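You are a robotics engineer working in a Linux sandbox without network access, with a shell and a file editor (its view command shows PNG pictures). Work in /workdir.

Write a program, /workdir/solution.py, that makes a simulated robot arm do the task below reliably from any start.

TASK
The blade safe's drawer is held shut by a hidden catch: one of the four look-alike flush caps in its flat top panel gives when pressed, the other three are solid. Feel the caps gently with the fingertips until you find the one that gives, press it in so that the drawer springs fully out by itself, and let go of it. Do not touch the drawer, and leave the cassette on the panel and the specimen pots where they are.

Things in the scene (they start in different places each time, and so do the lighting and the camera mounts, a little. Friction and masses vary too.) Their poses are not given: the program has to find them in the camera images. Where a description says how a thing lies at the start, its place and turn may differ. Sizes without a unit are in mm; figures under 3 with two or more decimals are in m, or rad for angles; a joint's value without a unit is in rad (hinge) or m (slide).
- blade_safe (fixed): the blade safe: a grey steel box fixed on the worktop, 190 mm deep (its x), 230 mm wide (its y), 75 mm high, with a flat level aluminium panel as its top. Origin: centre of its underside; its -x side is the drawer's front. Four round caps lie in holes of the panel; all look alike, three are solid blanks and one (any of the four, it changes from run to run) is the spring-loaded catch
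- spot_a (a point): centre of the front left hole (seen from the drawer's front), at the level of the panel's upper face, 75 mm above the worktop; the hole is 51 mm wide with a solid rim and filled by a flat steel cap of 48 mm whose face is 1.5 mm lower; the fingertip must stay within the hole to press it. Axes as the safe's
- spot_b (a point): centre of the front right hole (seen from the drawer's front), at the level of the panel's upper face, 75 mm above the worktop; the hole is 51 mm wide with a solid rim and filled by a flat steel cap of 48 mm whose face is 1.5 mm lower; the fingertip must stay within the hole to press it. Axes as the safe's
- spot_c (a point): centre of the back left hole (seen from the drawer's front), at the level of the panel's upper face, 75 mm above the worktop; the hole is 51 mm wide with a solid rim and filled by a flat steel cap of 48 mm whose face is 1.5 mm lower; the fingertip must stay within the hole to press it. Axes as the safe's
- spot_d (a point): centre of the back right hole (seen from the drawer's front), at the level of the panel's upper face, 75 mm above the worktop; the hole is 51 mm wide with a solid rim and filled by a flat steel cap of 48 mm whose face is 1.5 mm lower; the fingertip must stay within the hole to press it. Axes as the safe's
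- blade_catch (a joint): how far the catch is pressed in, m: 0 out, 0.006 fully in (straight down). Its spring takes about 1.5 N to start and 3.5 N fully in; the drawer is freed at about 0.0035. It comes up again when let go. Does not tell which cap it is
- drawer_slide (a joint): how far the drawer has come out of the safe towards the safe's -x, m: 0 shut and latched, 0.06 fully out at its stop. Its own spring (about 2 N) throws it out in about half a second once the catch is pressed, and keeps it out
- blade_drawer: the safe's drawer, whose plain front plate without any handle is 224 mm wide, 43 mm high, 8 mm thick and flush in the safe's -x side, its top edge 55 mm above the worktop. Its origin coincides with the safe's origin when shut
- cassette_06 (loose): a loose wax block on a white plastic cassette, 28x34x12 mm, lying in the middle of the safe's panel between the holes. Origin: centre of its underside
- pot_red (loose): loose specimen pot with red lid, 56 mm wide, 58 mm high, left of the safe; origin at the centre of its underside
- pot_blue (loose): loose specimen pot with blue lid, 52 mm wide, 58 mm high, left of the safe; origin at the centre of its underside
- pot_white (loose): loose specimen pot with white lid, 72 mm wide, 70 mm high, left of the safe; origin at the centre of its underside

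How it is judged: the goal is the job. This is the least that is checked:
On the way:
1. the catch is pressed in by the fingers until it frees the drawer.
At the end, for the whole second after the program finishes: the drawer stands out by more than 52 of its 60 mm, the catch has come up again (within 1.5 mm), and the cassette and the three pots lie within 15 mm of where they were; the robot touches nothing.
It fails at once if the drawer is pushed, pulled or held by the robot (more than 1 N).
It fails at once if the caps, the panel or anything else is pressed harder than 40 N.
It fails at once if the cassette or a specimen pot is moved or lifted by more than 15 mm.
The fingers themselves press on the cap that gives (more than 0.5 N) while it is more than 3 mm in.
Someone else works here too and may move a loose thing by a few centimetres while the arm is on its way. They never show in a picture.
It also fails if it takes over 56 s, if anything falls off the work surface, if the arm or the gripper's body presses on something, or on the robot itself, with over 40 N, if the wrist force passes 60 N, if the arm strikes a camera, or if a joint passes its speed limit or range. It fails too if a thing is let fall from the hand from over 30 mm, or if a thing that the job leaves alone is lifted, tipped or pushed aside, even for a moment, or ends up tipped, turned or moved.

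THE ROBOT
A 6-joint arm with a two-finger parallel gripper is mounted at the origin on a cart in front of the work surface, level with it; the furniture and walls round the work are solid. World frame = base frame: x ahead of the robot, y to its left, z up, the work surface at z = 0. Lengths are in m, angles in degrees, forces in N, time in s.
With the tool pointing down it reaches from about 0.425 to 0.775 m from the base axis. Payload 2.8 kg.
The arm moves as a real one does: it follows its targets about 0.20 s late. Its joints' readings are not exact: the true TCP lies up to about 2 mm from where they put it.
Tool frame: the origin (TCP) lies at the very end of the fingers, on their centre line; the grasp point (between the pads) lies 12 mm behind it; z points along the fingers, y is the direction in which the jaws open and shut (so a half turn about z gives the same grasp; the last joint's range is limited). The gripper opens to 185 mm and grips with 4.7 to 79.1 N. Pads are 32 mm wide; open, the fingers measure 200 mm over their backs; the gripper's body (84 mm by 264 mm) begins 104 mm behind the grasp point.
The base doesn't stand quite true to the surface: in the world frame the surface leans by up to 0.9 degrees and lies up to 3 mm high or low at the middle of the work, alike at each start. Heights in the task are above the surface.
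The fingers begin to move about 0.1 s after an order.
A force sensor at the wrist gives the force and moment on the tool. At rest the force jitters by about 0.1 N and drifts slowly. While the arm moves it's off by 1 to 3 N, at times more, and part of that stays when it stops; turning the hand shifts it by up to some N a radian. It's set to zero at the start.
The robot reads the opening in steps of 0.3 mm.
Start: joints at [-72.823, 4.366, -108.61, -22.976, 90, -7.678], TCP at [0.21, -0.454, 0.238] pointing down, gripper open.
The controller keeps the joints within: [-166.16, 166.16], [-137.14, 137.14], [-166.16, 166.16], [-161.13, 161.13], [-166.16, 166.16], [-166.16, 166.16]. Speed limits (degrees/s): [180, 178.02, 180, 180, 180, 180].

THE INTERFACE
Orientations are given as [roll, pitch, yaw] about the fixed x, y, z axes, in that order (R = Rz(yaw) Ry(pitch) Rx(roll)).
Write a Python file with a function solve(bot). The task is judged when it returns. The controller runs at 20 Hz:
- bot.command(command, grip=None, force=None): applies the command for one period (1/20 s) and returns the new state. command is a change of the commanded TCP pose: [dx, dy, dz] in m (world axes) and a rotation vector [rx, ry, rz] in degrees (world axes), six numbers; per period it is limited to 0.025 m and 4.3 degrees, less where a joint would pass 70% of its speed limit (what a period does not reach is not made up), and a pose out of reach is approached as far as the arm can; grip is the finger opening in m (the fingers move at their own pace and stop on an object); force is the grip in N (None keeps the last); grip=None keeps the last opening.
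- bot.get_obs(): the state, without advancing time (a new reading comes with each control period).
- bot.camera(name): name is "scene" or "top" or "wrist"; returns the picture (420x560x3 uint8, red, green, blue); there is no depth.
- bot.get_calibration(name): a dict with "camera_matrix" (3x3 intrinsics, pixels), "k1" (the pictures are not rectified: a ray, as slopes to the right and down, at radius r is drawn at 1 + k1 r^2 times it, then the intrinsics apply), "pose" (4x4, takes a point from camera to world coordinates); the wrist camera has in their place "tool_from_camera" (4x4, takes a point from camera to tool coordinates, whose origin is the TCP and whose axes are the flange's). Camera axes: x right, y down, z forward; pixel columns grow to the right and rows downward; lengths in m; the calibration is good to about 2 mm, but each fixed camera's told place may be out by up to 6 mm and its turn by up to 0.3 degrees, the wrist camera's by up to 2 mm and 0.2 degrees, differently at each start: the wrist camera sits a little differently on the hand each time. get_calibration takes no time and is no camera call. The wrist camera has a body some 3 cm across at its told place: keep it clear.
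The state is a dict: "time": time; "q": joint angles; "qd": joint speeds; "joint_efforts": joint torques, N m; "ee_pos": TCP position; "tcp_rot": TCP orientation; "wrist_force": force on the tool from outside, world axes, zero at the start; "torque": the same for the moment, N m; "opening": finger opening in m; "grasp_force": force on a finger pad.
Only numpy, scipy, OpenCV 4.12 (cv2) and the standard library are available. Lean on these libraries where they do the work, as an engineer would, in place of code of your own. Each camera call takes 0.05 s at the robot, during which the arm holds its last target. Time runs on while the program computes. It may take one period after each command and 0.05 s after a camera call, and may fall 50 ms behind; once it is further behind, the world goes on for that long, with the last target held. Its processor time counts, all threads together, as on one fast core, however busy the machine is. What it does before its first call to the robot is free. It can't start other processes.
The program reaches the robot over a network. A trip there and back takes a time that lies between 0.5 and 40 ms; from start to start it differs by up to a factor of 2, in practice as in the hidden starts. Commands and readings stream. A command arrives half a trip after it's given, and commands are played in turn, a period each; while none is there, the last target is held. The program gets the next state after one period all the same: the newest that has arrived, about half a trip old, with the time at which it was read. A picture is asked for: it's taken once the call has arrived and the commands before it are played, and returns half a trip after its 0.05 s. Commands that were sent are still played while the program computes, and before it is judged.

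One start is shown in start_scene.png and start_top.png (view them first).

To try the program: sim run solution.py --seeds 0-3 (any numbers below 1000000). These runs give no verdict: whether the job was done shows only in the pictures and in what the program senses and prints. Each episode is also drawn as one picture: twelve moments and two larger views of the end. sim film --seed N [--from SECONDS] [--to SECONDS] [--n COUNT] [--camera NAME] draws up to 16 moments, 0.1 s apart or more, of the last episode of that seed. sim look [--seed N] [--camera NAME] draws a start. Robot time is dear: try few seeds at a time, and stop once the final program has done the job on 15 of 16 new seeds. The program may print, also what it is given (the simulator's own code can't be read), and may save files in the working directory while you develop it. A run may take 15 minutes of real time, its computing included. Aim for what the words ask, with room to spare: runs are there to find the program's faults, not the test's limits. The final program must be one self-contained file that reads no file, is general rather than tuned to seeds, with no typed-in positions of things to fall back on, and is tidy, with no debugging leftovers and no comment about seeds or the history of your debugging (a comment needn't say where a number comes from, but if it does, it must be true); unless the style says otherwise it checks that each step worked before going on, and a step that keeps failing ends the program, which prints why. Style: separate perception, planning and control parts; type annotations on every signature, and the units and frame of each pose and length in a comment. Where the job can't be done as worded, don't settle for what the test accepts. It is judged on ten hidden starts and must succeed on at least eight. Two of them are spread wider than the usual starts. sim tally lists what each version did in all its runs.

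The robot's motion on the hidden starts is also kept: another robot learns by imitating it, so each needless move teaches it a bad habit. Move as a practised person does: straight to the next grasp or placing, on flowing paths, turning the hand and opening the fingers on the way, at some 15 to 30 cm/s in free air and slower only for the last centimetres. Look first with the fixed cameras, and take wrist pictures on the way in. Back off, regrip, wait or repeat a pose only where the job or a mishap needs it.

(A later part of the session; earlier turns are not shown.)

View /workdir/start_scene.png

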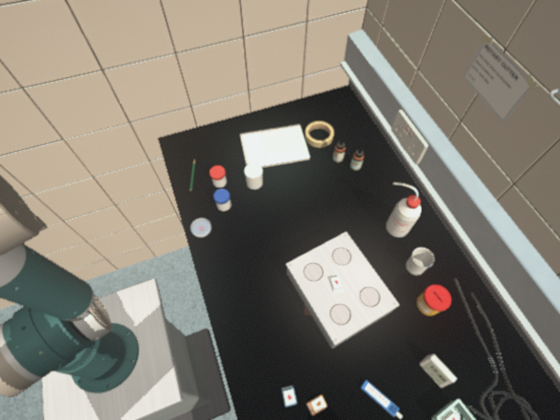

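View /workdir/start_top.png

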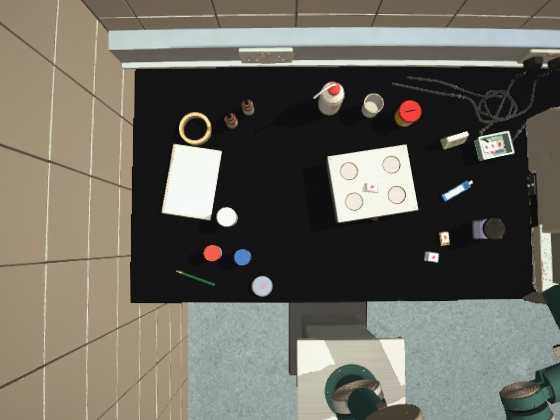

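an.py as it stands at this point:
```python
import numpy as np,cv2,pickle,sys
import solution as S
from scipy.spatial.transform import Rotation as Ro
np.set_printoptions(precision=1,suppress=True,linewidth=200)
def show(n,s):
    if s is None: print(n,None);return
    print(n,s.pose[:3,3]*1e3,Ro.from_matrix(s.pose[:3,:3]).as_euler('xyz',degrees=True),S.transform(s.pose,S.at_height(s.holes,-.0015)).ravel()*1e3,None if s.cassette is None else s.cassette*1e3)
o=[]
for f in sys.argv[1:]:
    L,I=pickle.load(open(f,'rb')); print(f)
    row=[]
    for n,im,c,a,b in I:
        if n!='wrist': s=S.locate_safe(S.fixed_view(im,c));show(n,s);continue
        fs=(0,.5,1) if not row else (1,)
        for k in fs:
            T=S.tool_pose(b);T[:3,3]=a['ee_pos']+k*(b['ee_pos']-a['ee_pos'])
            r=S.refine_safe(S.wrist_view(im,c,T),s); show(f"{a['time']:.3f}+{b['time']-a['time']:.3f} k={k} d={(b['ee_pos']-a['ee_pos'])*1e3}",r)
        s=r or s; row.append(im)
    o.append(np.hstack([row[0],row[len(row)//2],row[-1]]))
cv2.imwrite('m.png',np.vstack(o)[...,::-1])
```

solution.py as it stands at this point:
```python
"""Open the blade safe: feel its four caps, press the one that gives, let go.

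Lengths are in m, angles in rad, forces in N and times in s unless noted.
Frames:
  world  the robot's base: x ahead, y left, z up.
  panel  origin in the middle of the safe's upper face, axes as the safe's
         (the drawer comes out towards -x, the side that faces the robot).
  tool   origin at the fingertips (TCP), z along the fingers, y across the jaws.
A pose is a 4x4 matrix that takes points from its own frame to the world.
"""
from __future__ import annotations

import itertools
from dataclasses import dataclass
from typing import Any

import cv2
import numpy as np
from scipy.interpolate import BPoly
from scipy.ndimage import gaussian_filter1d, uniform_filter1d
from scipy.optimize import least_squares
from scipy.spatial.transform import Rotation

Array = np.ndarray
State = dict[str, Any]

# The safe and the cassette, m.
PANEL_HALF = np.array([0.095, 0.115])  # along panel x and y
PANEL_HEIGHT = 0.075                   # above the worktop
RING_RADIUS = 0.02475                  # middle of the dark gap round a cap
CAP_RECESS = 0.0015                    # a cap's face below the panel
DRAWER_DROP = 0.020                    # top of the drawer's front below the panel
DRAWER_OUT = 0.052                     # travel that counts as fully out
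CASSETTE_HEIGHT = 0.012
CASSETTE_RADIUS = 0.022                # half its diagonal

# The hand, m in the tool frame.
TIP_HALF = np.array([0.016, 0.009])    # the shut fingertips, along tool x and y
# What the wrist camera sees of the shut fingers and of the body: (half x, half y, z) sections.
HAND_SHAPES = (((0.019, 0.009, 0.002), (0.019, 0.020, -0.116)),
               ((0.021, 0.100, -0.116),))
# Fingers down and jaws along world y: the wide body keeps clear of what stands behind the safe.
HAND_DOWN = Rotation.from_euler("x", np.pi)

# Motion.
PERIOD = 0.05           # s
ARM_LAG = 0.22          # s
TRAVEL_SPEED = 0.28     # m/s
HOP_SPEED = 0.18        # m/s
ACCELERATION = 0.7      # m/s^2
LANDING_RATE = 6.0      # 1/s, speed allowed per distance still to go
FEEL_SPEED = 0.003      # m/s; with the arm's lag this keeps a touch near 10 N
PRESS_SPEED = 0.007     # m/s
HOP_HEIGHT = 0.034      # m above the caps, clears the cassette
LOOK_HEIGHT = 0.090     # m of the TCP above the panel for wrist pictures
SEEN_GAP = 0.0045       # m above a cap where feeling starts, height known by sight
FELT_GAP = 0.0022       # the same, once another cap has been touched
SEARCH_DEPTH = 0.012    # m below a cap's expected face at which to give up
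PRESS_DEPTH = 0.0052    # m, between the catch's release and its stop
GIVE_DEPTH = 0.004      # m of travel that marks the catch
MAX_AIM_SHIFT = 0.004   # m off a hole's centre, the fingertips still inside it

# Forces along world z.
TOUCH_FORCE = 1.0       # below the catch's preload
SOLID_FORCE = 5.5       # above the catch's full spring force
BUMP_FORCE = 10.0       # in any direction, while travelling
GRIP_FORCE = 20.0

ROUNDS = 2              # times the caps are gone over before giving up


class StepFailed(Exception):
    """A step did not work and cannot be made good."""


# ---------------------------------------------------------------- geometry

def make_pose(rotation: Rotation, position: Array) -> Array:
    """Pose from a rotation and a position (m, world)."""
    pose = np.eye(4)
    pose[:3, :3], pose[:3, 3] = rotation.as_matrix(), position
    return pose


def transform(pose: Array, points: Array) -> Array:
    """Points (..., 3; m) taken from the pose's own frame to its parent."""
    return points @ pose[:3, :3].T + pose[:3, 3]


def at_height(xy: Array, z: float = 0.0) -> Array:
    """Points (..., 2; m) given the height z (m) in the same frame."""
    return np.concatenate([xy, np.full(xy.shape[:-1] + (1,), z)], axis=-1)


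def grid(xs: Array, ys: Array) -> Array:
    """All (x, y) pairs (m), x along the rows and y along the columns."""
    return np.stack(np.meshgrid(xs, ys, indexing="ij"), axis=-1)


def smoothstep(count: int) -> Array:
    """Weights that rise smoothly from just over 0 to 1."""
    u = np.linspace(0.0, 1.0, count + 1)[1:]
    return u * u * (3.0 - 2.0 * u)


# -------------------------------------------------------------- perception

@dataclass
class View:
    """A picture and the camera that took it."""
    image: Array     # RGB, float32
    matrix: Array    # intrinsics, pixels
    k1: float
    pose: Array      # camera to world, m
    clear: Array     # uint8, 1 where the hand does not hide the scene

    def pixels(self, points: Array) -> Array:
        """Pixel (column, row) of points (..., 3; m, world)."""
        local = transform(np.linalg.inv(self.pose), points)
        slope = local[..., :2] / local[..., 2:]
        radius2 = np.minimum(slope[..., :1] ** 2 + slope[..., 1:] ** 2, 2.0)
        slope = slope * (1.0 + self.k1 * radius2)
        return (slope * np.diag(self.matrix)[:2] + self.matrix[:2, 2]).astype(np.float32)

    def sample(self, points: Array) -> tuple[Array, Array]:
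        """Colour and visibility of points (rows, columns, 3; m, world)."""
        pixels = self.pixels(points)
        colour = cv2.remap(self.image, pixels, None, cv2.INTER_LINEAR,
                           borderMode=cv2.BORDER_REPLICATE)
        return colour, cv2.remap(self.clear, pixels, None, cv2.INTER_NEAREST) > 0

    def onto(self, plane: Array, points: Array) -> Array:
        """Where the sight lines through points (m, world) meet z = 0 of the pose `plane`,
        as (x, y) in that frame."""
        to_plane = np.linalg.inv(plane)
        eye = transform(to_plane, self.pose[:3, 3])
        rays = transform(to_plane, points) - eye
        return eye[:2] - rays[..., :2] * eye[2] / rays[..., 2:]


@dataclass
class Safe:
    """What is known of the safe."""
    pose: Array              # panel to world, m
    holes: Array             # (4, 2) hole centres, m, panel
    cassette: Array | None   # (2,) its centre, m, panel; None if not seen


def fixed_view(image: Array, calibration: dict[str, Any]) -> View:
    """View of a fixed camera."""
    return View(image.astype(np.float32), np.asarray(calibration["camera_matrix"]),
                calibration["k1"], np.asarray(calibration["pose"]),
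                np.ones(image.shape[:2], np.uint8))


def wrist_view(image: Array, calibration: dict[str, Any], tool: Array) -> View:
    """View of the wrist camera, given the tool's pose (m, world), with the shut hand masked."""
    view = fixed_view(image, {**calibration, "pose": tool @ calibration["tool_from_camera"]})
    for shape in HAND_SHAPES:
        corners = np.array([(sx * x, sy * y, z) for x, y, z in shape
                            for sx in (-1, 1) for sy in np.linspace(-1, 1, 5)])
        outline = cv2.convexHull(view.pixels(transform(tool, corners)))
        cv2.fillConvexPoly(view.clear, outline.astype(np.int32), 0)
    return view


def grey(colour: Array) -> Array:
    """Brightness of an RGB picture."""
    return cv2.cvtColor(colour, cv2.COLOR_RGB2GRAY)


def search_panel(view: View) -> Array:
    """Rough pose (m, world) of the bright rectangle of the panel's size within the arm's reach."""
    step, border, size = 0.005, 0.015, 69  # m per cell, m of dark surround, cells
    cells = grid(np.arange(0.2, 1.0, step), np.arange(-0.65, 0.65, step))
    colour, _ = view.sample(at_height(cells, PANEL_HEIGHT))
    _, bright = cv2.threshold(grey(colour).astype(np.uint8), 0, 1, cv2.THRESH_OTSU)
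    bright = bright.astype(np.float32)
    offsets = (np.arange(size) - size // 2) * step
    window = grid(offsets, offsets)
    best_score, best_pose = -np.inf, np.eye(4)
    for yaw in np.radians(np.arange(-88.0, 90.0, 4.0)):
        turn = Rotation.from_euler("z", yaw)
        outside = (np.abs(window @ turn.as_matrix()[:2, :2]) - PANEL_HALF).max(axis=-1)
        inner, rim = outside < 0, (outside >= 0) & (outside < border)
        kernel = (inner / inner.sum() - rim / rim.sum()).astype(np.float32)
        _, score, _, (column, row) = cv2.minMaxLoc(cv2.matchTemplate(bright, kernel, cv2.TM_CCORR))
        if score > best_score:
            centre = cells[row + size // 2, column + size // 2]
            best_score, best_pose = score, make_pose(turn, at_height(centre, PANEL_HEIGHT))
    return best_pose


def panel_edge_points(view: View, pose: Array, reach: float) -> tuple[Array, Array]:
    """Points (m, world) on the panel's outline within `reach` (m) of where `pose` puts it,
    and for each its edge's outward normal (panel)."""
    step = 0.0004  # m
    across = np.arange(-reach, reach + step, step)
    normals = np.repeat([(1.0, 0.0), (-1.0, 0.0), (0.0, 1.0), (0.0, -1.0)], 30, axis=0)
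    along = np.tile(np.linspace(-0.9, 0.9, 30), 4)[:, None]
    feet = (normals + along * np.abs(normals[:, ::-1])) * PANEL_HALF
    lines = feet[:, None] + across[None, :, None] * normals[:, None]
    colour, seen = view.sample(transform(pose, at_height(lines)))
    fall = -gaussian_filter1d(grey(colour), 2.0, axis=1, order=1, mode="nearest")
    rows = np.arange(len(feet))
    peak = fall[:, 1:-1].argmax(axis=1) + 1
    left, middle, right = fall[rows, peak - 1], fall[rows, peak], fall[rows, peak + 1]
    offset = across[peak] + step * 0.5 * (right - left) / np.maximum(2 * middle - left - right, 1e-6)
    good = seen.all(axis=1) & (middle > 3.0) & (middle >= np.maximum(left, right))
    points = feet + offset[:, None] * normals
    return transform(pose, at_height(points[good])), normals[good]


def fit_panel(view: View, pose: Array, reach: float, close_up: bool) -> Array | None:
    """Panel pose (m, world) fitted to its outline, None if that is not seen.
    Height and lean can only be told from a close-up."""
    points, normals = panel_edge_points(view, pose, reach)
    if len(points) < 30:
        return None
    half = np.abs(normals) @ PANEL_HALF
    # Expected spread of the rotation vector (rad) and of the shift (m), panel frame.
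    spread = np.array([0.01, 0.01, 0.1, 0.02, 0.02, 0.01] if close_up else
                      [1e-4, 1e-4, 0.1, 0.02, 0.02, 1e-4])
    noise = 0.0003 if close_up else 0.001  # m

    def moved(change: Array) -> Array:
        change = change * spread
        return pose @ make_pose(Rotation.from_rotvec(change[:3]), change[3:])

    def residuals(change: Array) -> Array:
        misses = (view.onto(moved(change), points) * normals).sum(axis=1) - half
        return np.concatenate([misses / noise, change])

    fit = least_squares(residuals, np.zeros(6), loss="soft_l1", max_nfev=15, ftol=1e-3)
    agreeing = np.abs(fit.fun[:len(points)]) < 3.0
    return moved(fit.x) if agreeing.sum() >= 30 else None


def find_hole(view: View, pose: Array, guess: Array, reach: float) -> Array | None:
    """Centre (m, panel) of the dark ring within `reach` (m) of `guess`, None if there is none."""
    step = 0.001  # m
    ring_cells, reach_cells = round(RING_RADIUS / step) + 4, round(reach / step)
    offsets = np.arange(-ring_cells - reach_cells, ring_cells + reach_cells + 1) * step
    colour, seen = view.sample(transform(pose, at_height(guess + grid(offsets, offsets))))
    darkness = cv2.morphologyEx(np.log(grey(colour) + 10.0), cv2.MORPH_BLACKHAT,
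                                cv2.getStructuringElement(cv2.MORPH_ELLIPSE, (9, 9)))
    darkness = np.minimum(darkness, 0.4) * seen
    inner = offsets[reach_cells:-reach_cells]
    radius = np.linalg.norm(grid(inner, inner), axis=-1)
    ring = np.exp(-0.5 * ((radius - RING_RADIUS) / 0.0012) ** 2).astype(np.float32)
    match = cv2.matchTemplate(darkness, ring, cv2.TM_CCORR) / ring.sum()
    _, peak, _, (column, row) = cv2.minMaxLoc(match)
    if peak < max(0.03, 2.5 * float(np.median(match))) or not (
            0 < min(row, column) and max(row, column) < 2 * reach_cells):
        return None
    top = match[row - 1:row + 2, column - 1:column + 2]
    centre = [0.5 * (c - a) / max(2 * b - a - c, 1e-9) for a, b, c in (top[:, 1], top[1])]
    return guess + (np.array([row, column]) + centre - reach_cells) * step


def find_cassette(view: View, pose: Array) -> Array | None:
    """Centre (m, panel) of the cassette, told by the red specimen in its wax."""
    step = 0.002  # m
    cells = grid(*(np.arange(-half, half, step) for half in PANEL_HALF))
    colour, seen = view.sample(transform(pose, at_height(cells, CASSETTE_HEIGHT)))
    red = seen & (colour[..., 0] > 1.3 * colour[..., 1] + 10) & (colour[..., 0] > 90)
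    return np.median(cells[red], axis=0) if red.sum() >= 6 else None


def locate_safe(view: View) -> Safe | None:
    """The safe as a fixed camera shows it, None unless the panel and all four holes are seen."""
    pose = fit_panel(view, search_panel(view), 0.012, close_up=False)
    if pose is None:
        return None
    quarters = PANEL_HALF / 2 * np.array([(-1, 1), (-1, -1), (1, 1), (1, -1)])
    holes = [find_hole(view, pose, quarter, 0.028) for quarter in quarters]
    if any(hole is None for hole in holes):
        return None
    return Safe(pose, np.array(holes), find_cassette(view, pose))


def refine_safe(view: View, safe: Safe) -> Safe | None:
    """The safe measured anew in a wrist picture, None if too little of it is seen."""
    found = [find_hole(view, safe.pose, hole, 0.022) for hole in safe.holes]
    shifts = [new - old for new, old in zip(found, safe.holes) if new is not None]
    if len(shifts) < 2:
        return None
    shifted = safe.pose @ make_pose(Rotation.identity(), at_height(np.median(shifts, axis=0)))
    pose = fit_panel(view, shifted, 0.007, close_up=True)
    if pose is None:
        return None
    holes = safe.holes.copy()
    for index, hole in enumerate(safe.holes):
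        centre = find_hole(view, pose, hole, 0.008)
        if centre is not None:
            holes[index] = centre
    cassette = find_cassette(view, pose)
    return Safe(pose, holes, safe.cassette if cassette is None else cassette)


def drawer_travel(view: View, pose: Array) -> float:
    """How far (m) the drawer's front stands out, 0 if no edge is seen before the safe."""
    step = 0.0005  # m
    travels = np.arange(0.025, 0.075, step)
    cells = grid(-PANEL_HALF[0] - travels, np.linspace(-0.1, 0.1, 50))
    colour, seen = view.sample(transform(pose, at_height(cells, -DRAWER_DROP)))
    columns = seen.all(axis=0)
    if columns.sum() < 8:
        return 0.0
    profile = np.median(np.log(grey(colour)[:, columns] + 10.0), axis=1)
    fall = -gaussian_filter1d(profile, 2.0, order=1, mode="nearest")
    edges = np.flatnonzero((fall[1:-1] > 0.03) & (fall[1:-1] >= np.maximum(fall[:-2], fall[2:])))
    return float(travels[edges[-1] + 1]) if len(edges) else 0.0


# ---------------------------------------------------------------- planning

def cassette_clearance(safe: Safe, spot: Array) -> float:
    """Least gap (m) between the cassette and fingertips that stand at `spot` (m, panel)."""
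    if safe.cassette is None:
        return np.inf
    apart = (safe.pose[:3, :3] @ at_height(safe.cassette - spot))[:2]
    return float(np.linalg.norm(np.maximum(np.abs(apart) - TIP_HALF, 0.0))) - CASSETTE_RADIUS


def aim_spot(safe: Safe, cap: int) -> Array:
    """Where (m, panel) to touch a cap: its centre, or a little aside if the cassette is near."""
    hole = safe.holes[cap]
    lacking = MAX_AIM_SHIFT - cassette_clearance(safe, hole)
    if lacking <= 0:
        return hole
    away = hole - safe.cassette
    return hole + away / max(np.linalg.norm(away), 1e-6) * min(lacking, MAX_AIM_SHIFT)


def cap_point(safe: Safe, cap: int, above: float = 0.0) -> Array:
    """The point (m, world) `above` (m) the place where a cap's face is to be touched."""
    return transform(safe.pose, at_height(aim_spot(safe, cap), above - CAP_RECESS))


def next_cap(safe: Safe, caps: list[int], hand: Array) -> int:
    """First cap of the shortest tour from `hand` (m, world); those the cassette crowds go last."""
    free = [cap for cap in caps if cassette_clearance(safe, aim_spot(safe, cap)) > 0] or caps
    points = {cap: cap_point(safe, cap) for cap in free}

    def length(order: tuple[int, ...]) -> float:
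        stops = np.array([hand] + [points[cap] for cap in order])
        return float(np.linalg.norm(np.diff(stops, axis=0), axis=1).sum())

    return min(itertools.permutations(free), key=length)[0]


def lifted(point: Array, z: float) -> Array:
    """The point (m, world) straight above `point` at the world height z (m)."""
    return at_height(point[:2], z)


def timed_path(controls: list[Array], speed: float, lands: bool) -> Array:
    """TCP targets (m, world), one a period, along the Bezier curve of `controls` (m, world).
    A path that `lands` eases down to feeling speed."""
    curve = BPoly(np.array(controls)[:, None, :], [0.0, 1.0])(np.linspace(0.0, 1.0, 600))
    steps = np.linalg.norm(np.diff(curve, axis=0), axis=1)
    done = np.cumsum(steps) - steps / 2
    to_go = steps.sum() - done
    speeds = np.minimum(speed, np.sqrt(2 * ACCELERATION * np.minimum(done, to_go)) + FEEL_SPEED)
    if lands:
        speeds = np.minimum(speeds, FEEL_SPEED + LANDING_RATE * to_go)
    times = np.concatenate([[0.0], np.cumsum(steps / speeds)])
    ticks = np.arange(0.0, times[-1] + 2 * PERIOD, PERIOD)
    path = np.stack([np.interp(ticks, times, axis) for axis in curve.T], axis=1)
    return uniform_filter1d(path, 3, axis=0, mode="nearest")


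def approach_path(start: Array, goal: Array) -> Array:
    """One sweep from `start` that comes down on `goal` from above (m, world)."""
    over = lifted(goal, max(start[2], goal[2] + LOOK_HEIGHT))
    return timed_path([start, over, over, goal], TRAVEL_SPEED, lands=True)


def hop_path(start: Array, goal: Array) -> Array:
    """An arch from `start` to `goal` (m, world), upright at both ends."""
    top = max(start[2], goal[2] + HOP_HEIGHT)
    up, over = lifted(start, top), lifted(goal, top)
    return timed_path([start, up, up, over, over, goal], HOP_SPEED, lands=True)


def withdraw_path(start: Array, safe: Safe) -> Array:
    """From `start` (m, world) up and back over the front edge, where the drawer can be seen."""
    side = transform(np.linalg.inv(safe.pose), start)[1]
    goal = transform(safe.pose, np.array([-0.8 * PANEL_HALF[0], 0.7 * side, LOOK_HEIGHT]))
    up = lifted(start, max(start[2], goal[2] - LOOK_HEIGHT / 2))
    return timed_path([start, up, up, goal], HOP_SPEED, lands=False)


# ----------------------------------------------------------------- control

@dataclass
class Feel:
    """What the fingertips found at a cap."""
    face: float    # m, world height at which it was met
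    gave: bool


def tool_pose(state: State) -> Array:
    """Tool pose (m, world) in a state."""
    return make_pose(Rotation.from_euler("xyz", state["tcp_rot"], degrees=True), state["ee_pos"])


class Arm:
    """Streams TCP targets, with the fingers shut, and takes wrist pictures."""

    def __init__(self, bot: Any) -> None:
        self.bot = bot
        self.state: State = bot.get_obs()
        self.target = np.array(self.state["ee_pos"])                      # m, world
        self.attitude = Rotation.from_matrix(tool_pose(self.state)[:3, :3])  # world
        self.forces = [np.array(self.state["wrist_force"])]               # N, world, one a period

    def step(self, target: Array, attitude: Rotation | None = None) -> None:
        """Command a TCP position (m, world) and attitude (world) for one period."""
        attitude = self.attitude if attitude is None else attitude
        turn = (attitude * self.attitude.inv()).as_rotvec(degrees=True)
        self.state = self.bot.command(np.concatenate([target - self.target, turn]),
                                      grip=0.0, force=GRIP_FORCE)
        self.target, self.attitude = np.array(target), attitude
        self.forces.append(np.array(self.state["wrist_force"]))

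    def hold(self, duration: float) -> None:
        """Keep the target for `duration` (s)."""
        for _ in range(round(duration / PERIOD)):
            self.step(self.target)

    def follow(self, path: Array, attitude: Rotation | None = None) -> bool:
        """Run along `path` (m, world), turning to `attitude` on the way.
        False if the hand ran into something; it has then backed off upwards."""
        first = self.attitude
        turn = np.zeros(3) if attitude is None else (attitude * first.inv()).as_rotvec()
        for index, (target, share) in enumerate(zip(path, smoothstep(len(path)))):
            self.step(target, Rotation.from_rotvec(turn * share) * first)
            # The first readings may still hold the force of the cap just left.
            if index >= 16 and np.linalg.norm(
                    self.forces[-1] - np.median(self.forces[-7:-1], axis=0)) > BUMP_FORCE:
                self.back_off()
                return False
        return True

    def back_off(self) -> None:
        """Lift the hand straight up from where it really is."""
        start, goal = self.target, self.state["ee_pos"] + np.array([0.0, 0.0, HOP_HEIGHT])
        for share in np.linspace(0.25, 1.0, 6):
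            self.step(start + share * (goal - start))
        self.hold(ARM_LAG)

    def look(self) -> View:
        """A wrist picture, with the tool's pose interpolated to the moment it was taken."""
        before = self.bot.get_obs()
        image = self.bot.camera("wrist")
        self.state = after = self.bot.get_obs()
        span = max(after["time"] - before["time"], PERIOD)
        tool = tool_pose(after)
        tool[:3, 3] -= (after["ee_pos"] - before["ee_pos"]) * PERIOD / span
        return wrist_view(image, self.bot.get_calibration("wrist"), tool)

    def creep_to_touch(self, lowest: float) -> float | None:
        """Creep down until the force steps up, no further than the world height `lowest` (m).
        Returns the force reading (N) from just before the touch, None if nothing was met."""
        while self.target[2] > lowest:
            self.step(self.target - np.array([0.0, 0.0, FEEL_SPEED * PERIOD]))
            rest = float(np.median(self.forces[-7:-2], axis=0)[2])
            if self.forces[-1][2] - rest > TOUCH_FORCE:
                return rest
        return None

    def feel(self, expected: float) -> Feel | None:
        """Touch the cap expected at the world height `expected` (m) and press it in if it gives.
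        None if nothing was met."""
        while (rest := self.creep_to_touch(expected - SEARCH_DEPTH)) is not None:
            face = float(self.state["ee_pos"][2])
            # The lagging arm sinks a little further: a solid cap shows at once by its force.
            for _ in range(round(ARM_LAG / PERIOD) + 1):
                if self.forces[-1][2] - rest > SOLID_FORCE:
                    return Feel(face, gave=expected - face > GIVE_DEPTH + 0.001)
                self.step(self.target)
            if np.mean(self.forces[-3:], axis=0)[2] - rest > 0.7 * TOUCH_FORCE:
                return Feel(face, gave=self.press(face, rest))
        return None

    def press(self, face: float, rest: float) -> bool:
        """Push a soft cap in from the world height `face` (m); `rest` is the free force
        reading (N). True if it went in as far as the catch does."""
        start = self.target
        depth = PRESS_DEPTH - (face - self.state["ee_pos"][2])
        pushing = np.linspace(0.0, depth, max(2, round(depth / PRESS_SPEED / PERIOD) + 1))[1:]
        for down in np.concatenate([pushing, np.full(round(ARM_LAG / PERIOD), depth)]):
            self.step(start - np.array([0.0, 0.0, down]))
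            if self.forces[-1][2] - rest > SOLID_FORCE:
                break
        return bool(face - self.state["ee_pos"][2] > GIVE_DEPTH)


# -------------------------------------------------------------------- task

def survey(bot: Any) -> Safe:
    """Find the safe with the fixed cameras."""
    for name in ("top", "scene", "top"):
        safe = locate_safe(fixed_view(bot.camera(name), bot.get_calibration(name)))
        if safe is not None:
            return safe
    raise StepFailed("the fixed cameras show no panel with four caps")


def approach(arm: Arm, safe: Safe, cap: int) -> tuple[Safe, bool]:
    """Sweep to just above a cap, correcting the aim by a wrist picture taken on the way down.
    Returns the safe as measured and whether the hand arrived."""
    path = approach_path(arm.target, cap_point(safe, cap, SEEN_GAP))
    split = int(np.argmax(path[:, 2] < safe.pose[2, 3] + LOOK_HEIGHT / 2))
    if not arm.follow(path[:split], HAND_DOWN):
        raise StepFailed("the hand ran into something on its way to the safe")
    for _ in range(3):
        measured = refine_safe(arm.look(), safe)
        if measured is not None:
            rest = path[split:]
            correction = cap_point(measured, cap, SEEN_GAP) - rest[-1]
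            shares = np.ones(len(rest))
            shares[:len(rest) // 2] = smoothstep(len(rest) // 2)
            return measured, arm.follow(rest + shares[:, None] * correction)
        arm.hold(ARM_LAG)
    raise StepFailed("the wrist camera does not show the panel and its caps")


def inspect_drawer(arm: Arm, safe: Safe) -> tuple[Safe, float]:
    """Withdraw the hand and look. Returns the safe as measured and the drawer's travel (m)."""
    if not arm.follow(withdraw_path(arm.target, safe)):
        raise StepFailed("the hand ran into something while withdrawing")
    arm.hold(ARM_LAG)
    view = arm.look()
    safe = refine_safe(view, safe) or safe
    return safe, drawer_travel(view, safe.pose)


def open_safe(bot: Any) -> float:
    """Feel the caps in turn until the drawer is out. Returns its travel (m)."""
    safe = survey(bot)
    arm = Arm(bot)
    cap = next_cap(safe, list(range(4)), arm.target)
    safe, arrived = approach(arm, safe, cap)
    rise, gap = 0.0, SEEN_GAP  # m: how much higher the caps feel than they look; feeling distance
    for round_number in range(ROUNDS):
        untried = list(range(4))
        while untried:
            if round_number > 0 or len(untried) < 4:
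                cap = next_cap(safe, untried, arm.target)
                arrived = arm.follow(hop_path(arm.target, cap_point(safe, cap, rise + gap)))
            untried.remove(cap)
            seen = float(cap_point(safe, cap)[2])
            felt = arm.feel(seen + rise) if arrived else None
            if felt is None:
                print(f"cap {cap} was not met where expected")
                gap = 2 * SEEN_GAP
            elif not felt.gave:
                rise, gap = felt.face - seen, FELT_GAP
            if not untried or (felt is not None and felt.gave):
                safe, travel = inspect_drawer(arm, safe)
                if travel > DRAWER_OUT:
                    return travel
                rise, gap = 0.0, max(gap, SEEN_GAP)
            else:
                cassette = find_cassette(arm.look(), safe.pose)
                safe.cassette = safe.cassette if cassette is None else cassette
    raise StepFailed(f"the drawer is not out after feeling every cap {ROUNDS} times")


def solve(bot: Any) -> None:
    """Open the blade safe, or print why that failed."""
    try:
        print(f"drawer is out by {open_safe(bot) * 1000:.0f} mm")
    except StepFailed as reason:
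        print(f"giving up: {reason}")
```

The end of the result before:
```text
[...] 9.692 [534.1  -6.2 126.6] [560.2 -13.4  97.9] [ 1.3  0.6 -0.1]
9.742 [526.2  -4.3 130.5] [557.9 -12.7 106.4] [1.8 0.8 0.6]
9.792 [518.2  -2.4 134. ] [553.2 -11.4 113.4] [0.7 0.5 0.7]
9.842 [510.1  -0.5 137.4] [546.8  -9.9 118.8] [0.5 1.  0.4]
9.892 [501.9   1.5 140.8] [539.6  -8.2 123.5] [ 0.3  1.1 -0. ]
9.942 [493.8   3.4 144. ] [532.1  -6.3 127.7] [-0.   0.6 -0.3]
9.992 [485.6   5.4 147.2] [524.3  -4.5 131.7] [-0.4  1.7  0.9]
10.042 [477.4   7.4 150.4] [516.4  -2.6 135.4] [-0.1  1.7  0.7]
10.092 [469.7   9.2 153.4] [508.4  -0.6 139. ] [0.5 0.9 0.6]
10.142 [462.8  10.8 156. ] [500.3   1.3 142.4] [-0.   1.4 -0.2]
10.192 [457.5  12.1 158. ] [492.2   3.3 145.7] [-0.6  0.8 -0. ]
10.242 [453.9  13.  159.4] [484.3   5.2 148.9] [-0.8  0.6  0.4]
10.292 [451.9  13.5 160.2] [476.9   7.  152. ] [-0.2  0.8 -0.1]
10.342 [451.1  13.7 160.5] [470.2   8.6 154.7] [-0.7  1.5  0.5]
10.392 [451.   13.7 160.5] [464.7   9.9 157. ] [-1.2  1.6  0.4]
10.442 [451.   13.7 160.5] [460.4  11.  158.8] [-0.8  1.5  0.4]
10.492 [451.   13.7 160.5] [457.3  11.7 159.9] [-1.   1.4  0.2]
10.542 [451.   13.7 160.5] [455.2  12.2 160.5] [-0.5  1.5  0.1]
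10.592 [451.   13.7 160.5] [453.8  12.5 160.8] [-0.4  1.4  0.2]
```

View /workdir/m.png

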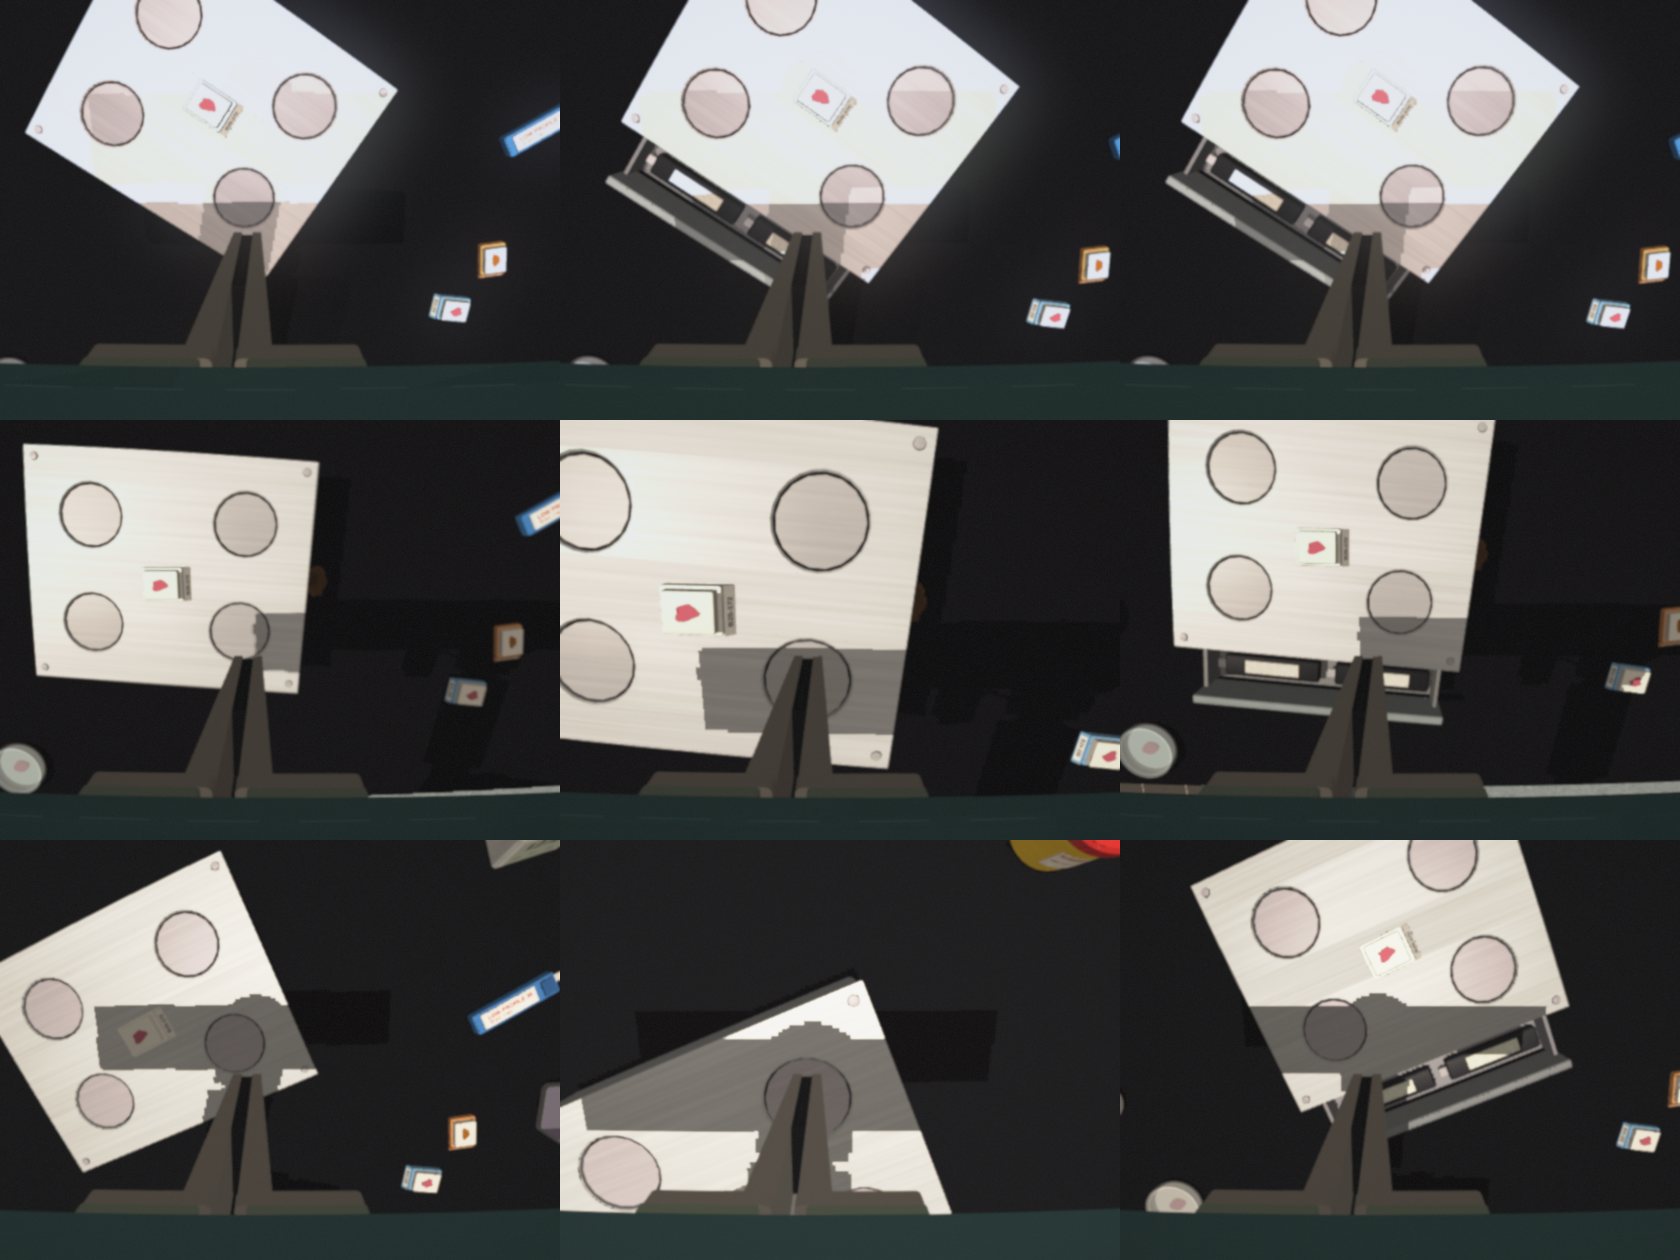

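```bash
cd /workdir; python3 - <<'E'
s=open('solution.py').read()
def rep(a,b):
    global s
    assert s.count(a)==1,a
    s=s.replace(a,b)
def between(a,b,new):
    global s
    i=s.index(a);j=s.index(b,i); s=s[:i]+new+s[j:]
between('# Motion.','# Forces along','''# Motion.
PERIOD = 0.05           # s
ARM_LAG = 0.22          # s
MIN_REACH = 0.44        # m from the base axis that paths keep to
TRAVEL_SPEED = 0.28     # m/s
HOP_SPEED = 0.18        # m/s
DESCENT_SPEED = 0.08    # m/s towards the end of a landing
LIFT_SPEED = 0.015      # m/s at which the fingertips leave a cap
ACCELERATION = 0.7      # m/s^2
EASING = 6.0            # 1/s, speed gained per distance from a cap
FEEL_SPEED = 0.0025     # m/s, slow because the lagging arm sinks on after a touch
PRESS_SPEED = 0.007     # m/s
HOP_HEIGHT = 0.034      # m above the caps, clears the cassette
LOOK_HEIGHT = 0.090     # m of the TCP above the panel for wrist pictures
SHUTTER = 0.42          # share of a camera call gone by when its picture is taken
SEEN_GAP = 0.0035       # m above a cap where feeling starts, height known by sight
FELT_GAP = 0.0015       # m, the same once another cap has been touched
SEARCH_DEPTH = 0.012    # m below a cap's expected face at which to give up
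PRESS_DEPTH = 0.005     # m, between the catch's release and its stop
GIVE_DEPTH = 0.003      # m of travel that marks the catch
MAX_AIM_SHIFT = 0.004   # m off a hole's centre, the fingertips still inside it

''')
between('    fall = -gaussian_filter1d(grey(colour), 2.0','    points = feet +','''    brightness = grey(colour)
    fall = -gaussian_filter1d(brightness, 2.0, axis=1, order=1, mode="nearest")
    # Relative to the brightness, the outline falls more steeply than a shadow's edge does.
    crests = (fall[:, 1:-1] >= np.maximum(fall[:, :-2], fall[:, 2:])) & (fall[:, 1:-1] > 3.0)
    peak = (crests * (fall / (brightness + 20.0))[:, 1:-1]).argmax(axis=1) + 1
    left, middle, right = (fall[np.arange(len(feet)), peak + k] for k in (-1, 0, 1))
    offset = across[peak] + step * vertex(left, middle, right)
    good = seen.all(axis=1) & crests.any(axis=1)
''')
rep('''def search_panel(''','''def vertex(left: Array, middle: Array, right: Array) -> Array:
    """Offset, in samples, of the top of the parabola through three samples."""
    return 0.5 * (right - left) / np.maximum(2 * middle - left - right, 1e-9)


def search_panel(''')
rep('''    top = match[row - 1:row + 2, column - 1:column + 2]
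    centre = [0.5 * (c - a) / max(2 * b - a - c, 1e-9) for a, b, c in (top[:, 1], top[1])]
''','''    centre = [vertex(*match[row - 1:row + 2, column]), vertex(*match[row, column - 1:column + 2])]
''')
rep('''    """Panel pose (m, world) fitted to its outline, None if that is not seen.''','''    """Panel pose (m, world) fitted to its outline, None unless three edges bear it out.''')
between('''        misses = (view.onto''','def find_hole','''        misses = ((view.onto(moved(change), points) * normals).sum(axis=1) - half) / noise
        return np.concatenate([np.arcsinh(misses), change])  # arcsinh tames stray points

    fit = least_squares(residuals, np.zeros(6), bounds=(-2.0, 2.0), max_nfev=20, ftol=1e-3)
    agreeing = np.abs(fit.fun[:len(points)]) < np.arcsinh(3.0)
    _, counts = np.unique(normals[agreeing], axis=0, return_counts=True)
    return moved(fit.x) if (counts >= 5).sum() >= 3 and np.abs(fit.x).max() < 1.8 else None


''')
rep('''(colour[..., 0] > 1.3 * colour[..., 1] + 10) & (colour[..., 0] > 90)''','''(colour[..., 0] > 1.3 * colour[..., 1] + 10)''')
between('def timed_path','# ----------------------------------------------------------------- control','''def timed_path(controls: list[Array], speed: float, lifts: bool, lands: bool) -> Array:
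    """TCP targets (m, world), one a period, along the Bezier curve of `controls` (m, world).
    A path that `lifts` off a cap starts gently; one that `lands` eases down to feeling speed."""
    curve = BPoly(np.array(controls)[:, None, :], [0.0, 1.0])(np.linspace(0.0, 1.0, 600))
    steps = np.linalg.norm(np.diff(curve, axis=0), axis=1)
    done = np.cumsum(steps) - steps / 2
    to_go = steps.sum() - done
    speeds = np.minimum(speed, np.sqrt(2 * ACCELERATION * np.minimum(done, to_go)) + FEEL_SPEED)
    if lifts:
        speeds = np.minimum(speeds, LIFT_SPEED + EASING * done)
    if lands:
        speeds = np.minimum(speeds, DESCENT_SPEED + EASING / 5 * to_go)
        speeds = np.minimum(speeds, 2 * FEEL_SPEED + EASING * to_go)
    times = np.concatenate([[0.0], np.cumsum(steps / speeds)])
    ticks = np.arange(0.0, times[-1] + 2 * PERIOD, PERIOD)
    path = np.stack([np.interp(ticks, times, axis) for axis in curve.T], axis=1)
    return uniform_filter1d(path, 3, axis=0, mode="nearest")


def outwards(point: Array, distance: float) -> Array:
    """`point` (m, world) moved `distance` (m) away from the base axis, if that is positive."""
    return point + at_height(point[:2] / np.linalg.norm(point[:2])) * max(distance, 0.0)


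def approach_path(start: Array, goal: Array) -> Array:
    """One sweep from `start` that comes down on `goal` from above (m, world), bowed only as
    far as the arm's least reach demands."""
    over = lifted(goal, max(start[2], goal[2] + LOOK_HEIGHT))
    nearest = np.linalg.norm(np.linspace(start, over)[:, :2], axis=1).min()
    # The curve follows this control point by about 0.4 of its shift.
    middle = outwards((start + over) / 2, (MIN_REACH - nearest) / 0.4)
    return timed_path([start, middle, over, over, goal], TRAVEL_SPEED, lifts=False, lands=True)


def hop_path(start: Array, goal: Array) -> Array:
    """An arch from `start` to `goal` (m, world), upright at both ends."""
    top = max(start[2], goal[2] + HOP_HEIGHT)
    up, over = lifted(start, top), lifted(goal, top)
    return timed_path([start, up, up, over, over, goal], HOP_SPEED, lifts=True, lands=True)


def withdraw_path(start: Array, safe: Safe) -> Array:
    """From `start` (m, world) up and back over the front edge, where the drawer can be seen."""
    side = transform(np.linalg.inv(safe.pose), start)[1]
    goal = transform(safe.pose, np.array([-0.8 * PANEL_HALF[0], 0.7 * side, LOOK_HEIGHT]))
    goal = outwards(goal, MIN_REACH - np.linalg.norm(goal[:2]))
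    up = lifted(start, max(start[2], goal[2] - LOOK_HEIGHT / 2))
    return timed_path([start, up, up, goal], HOP_SPEED, lifts=True, lands=False)


''')
rep('''        span = max(after["time"] - before["time"], PERIOD)
        tool = tool_pose(after)
        tool[:3, 3] -= (after["ee_pos"] - before["ee_pos"]) * PERIOD / span
''','''        turns = Rotation.from_euler("xyz", [before["tcp_rot"], after["tcp_rot"]], degrees=True)
        tool = make_pose(Slerp([0.0, 1.0], turns)(SHUTTER),
                         before["ee_pos"] + SHUTTER * (after["ee_pos"] - before["ee_pos"]))
''')
rep('import Rotation\n','import Rotation, Slerp\n')
between('def tool_pose','class Arm','')
rep('''        self.target = np.array(self.state["ee_pos"])                      # m, world
        self.attitude = Rotation.from_matrix(tool_pose(self.state)[:3, :3])  # world
        self.forces = [np.array(self.state["wrist_force"])]               # N, world, one a period
''','''        self.target = np.array(self.state["ee_pos"])  # m, world
        self.attitude = Rotation.from_euler("xyz", self.state["tcp_rot"], degrees=True)  # world
        self.forces = [np.array(self.state["wrist_force"])]  # N, world, one a period
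''')
rep('''                    return Feel(face, gave=expected - face > GIVE_DEPTH + 0.001)
''','''                    # A stop this deep is the catch's end, its soft start having gone unfelt.
                    return Feel(face, gave=expected - face > PRESS_DEPTH)
''')
rep('''        raise StepFailed("the hand ran into something on its way to the safe")
''','''        raise StepFailed("the hand ran into something on its way to the safe")
    if arm.state["opening"] > SHUT_OPENING:
        raise StepFailed("the fingers did not shut")
''')
rep('''# What the wrist camera''','''SHUT_OPENING = 0.003                   # widest opening that counts as shut
# What the wrist camera''')
between('def open_safe','def solve','''def open_safe(bot: Any) -> float:
    """Feel the caps in turn until the drawer is out. Returns its travel (m)."""
    safe = survey(bot)
    arm = Arm(bot)
    untried, rounds_left = list(range(4)), ROUNDS
    rise = 0.0      # m by which the caps feel higher than they look
    gap = SEEN_GAP  # m above the next cap at which feeling starts
    cap = next_cap(safe, untried, arm.target)
    safe, arrived = approach(arm, safe, cap)
    while True:
        untried.remove(cap)
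        seen = float(cap_point(safe, cap)[2])
        felt = arm.feel(seen + rise) if arrived else None
        if felt is None:
            print(f"cap {cap} was not met where expected")
            gap = 2 * SEEN_GAP
        elif not felt.gave:
            rise, gap = felt.face - seen, FELT_GAP

        if not untried or (felt is not None and felt.gave):
            safe, travel = inspect_drawer(arm, safe)
            if travel > DRAWER_OUT:
                return travel
            rise, gap = 0.0, max(gap, SEEN_GAP)
        else:
            cassette = find_cassette(arm.look(), safe.pose)  # someone may have moved it
            safe.cassette = safe.cassette if cassette is None else cassette

        if not untried:
            untried, rounds_left = list(range(4)), rounds_left - 1
            if rounds_left == 0:
                raise StepFailed(f"the drawer is not out after feeling every cap {ROUNDS} times")
        cap = next_cap(safe, untried, arm.target)
        arrived = arm.follow(hop_path(arm.target, cap_point(safe, cap, rise + gap)))


''')
open('solution.py','w').write(s)
E
cat > an.py <<'E'
import numpy as np,cv2,pickle,sys,time
import solution as S
from scipy.spatial.transform import Rotation as Ro
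np.set_printoptions(precision=1,suppress=True,linewidth=200)
def show(n,s):
    if s is None: print(n,None);return
    print(n,s.pose[:3,3]*1e3,Ro.from_matrix(s.pose[:3,:3]).as_euler('xyz',degrees=True),S.transform(s.pose,S.at_height(s.holes,-.0015))[:,:2].ravel()*1e3,None if s.cassette is None else s.cassette*1e3)
class B:
    def __init__(s,e): s.e=e;s.o=[e[3],e[3],e[4]]
    def get_obs(s): return s.o.pop(0)
    def camera(s,n): return s.e[1]
    def get_calibration(s,n): return s.e[2]
o=[]
for f in sys.argv[1:]:
    L,I=pickle.load(open(f,'rb')); print(f)
    row=[];first=None
    for e in I:
        n,im,c,a,b=e
        if n!='wrist': s=S.locate_safe(S.fixed_view(im,c));show(n,s);continue
        v=S.Arm(B(e)).look(); t=time.process_time(); r=S.refine_safe(v,s);t=time.process_time()-t
        if not row or e is I[-1]: show(f"  {a['time']:.2f} z={a['ee_pos'][2]*1e3:.0f} cpu={t:.3f} dr={S.drawer_travel(v,(r or s).pose)*1e3:.1f}",r)
        else: cs=S.find_cassette(v,s.pose); print('     cassette',cs if cs is None else cs*1e3, r and r.pose[:3,3]*1e3)
        if not row: s=r
        row.append(im)
    P=np.array([x[1]['ee_pos'] for x in L]);F=np.array([x[1]['wrist_force'] for x in L])
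    H=S.transform(s.pose,S.at_height(s.holes)); low=P[:,2]<H[:,2].mean()+0.001
    d=np.linalg.norm(P[low][:,None,:2]-H[None,:,:2],axis=2).min(1)
    print(f'  max off-centre while low {d.max()*1e3:.1f} mm; min radius {np.linalg.norm(P[:,:2],axis=1).min():.3f}; max Fz {F[:,2].max():.1f}')
    o.append(cv2.resize(np.hstack([row[0],row[-1]]),None,fx=.6,fy=.6,interpolation=cv2.INTER_AREA))
while len(o)%3:o.append(o[0]*0)
cv2.imwrite('m.png',np.vstack([np.hstack(o[i:i+3]) for i in range(0,len(o),3)])[...,::-1])
E
python3 an.py d/r_*
```

```text
d/r_1799216466105.pkl
top [599.    1.6  75. ] [  0.    0.  -35.2] [598.5  77.  527.5 -23.3 670.1  26.8 598.9 -73.4] [4. 1.]
  2.47 z=184 cpu=0.019 dr=0.0 [606.9  -2.3  71. ] [  0.1   0.2 -34.7] [606.3  72.8 535.8 -28.2 678.4  23.  607.8 -78. ] [4. 1.]
  7.55 z=159 cpu=0.016 dr=58.5 [607.4  -1.7  71.8] [  0.1   0.1 -34.7] [606.9  73.4 536.7 -27.6 679.1  23.7 608.5 -77.2] [5. 1.]
  max off-centre while low 3.8 mm; min radius 0.440; max Fz 3.4
d/r_1799216471114.pkl
top [535.8  52.4  75. ] [-0.  -0.  -5.5] [497.7 118.3 486.   -4.4 585.3 110.  573.5 -12.9] [-7.  3.]
  2.45 z=191 cpu=0.017 dr=0.0 [530.4  49.   72.3] [ 0.   0.1 -5.4] [493.1 114.2 481.   -8.5 579.9 106.  568.3 -16.5] [-7.  3.]
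     cassette [-7.  3.] None
  10.59 z=161 cpu=0.016 dr=59.0 [531.   49.5  73.6] [ 0.2  0.1 -5.4] [493.5 114.8 481.8  -7.7 580.3 106.7 568.8 -15.8] [-7.  3.]
  max off-centre while low 4.4 mm; min radius 0.418; max Fz 16.1
d/r_1799216474937.pkl
top [585.1  21.9  75. ] [-0.  -0.  22.3] [521.   62.  568.3 -52.1 602.2  95.6 649.3 -18.6] [-5.  1.]
  2.47 z=184 cpu=0.018 dr=0.0 [586.   25.3  72.8] [ 0.3  0.  22.6] [522.5  64.8 569.5 -48.7 602.9  98.3 650.1 -15.2] [-5.  1.]
     cassette [-5.  3.] None
     cassette None None
  14.90 z=165 cpu=0.012 dr=59.5 None
  max off-centre while low 5.7 mm; min radius 0.460; max Fz 11.1
```

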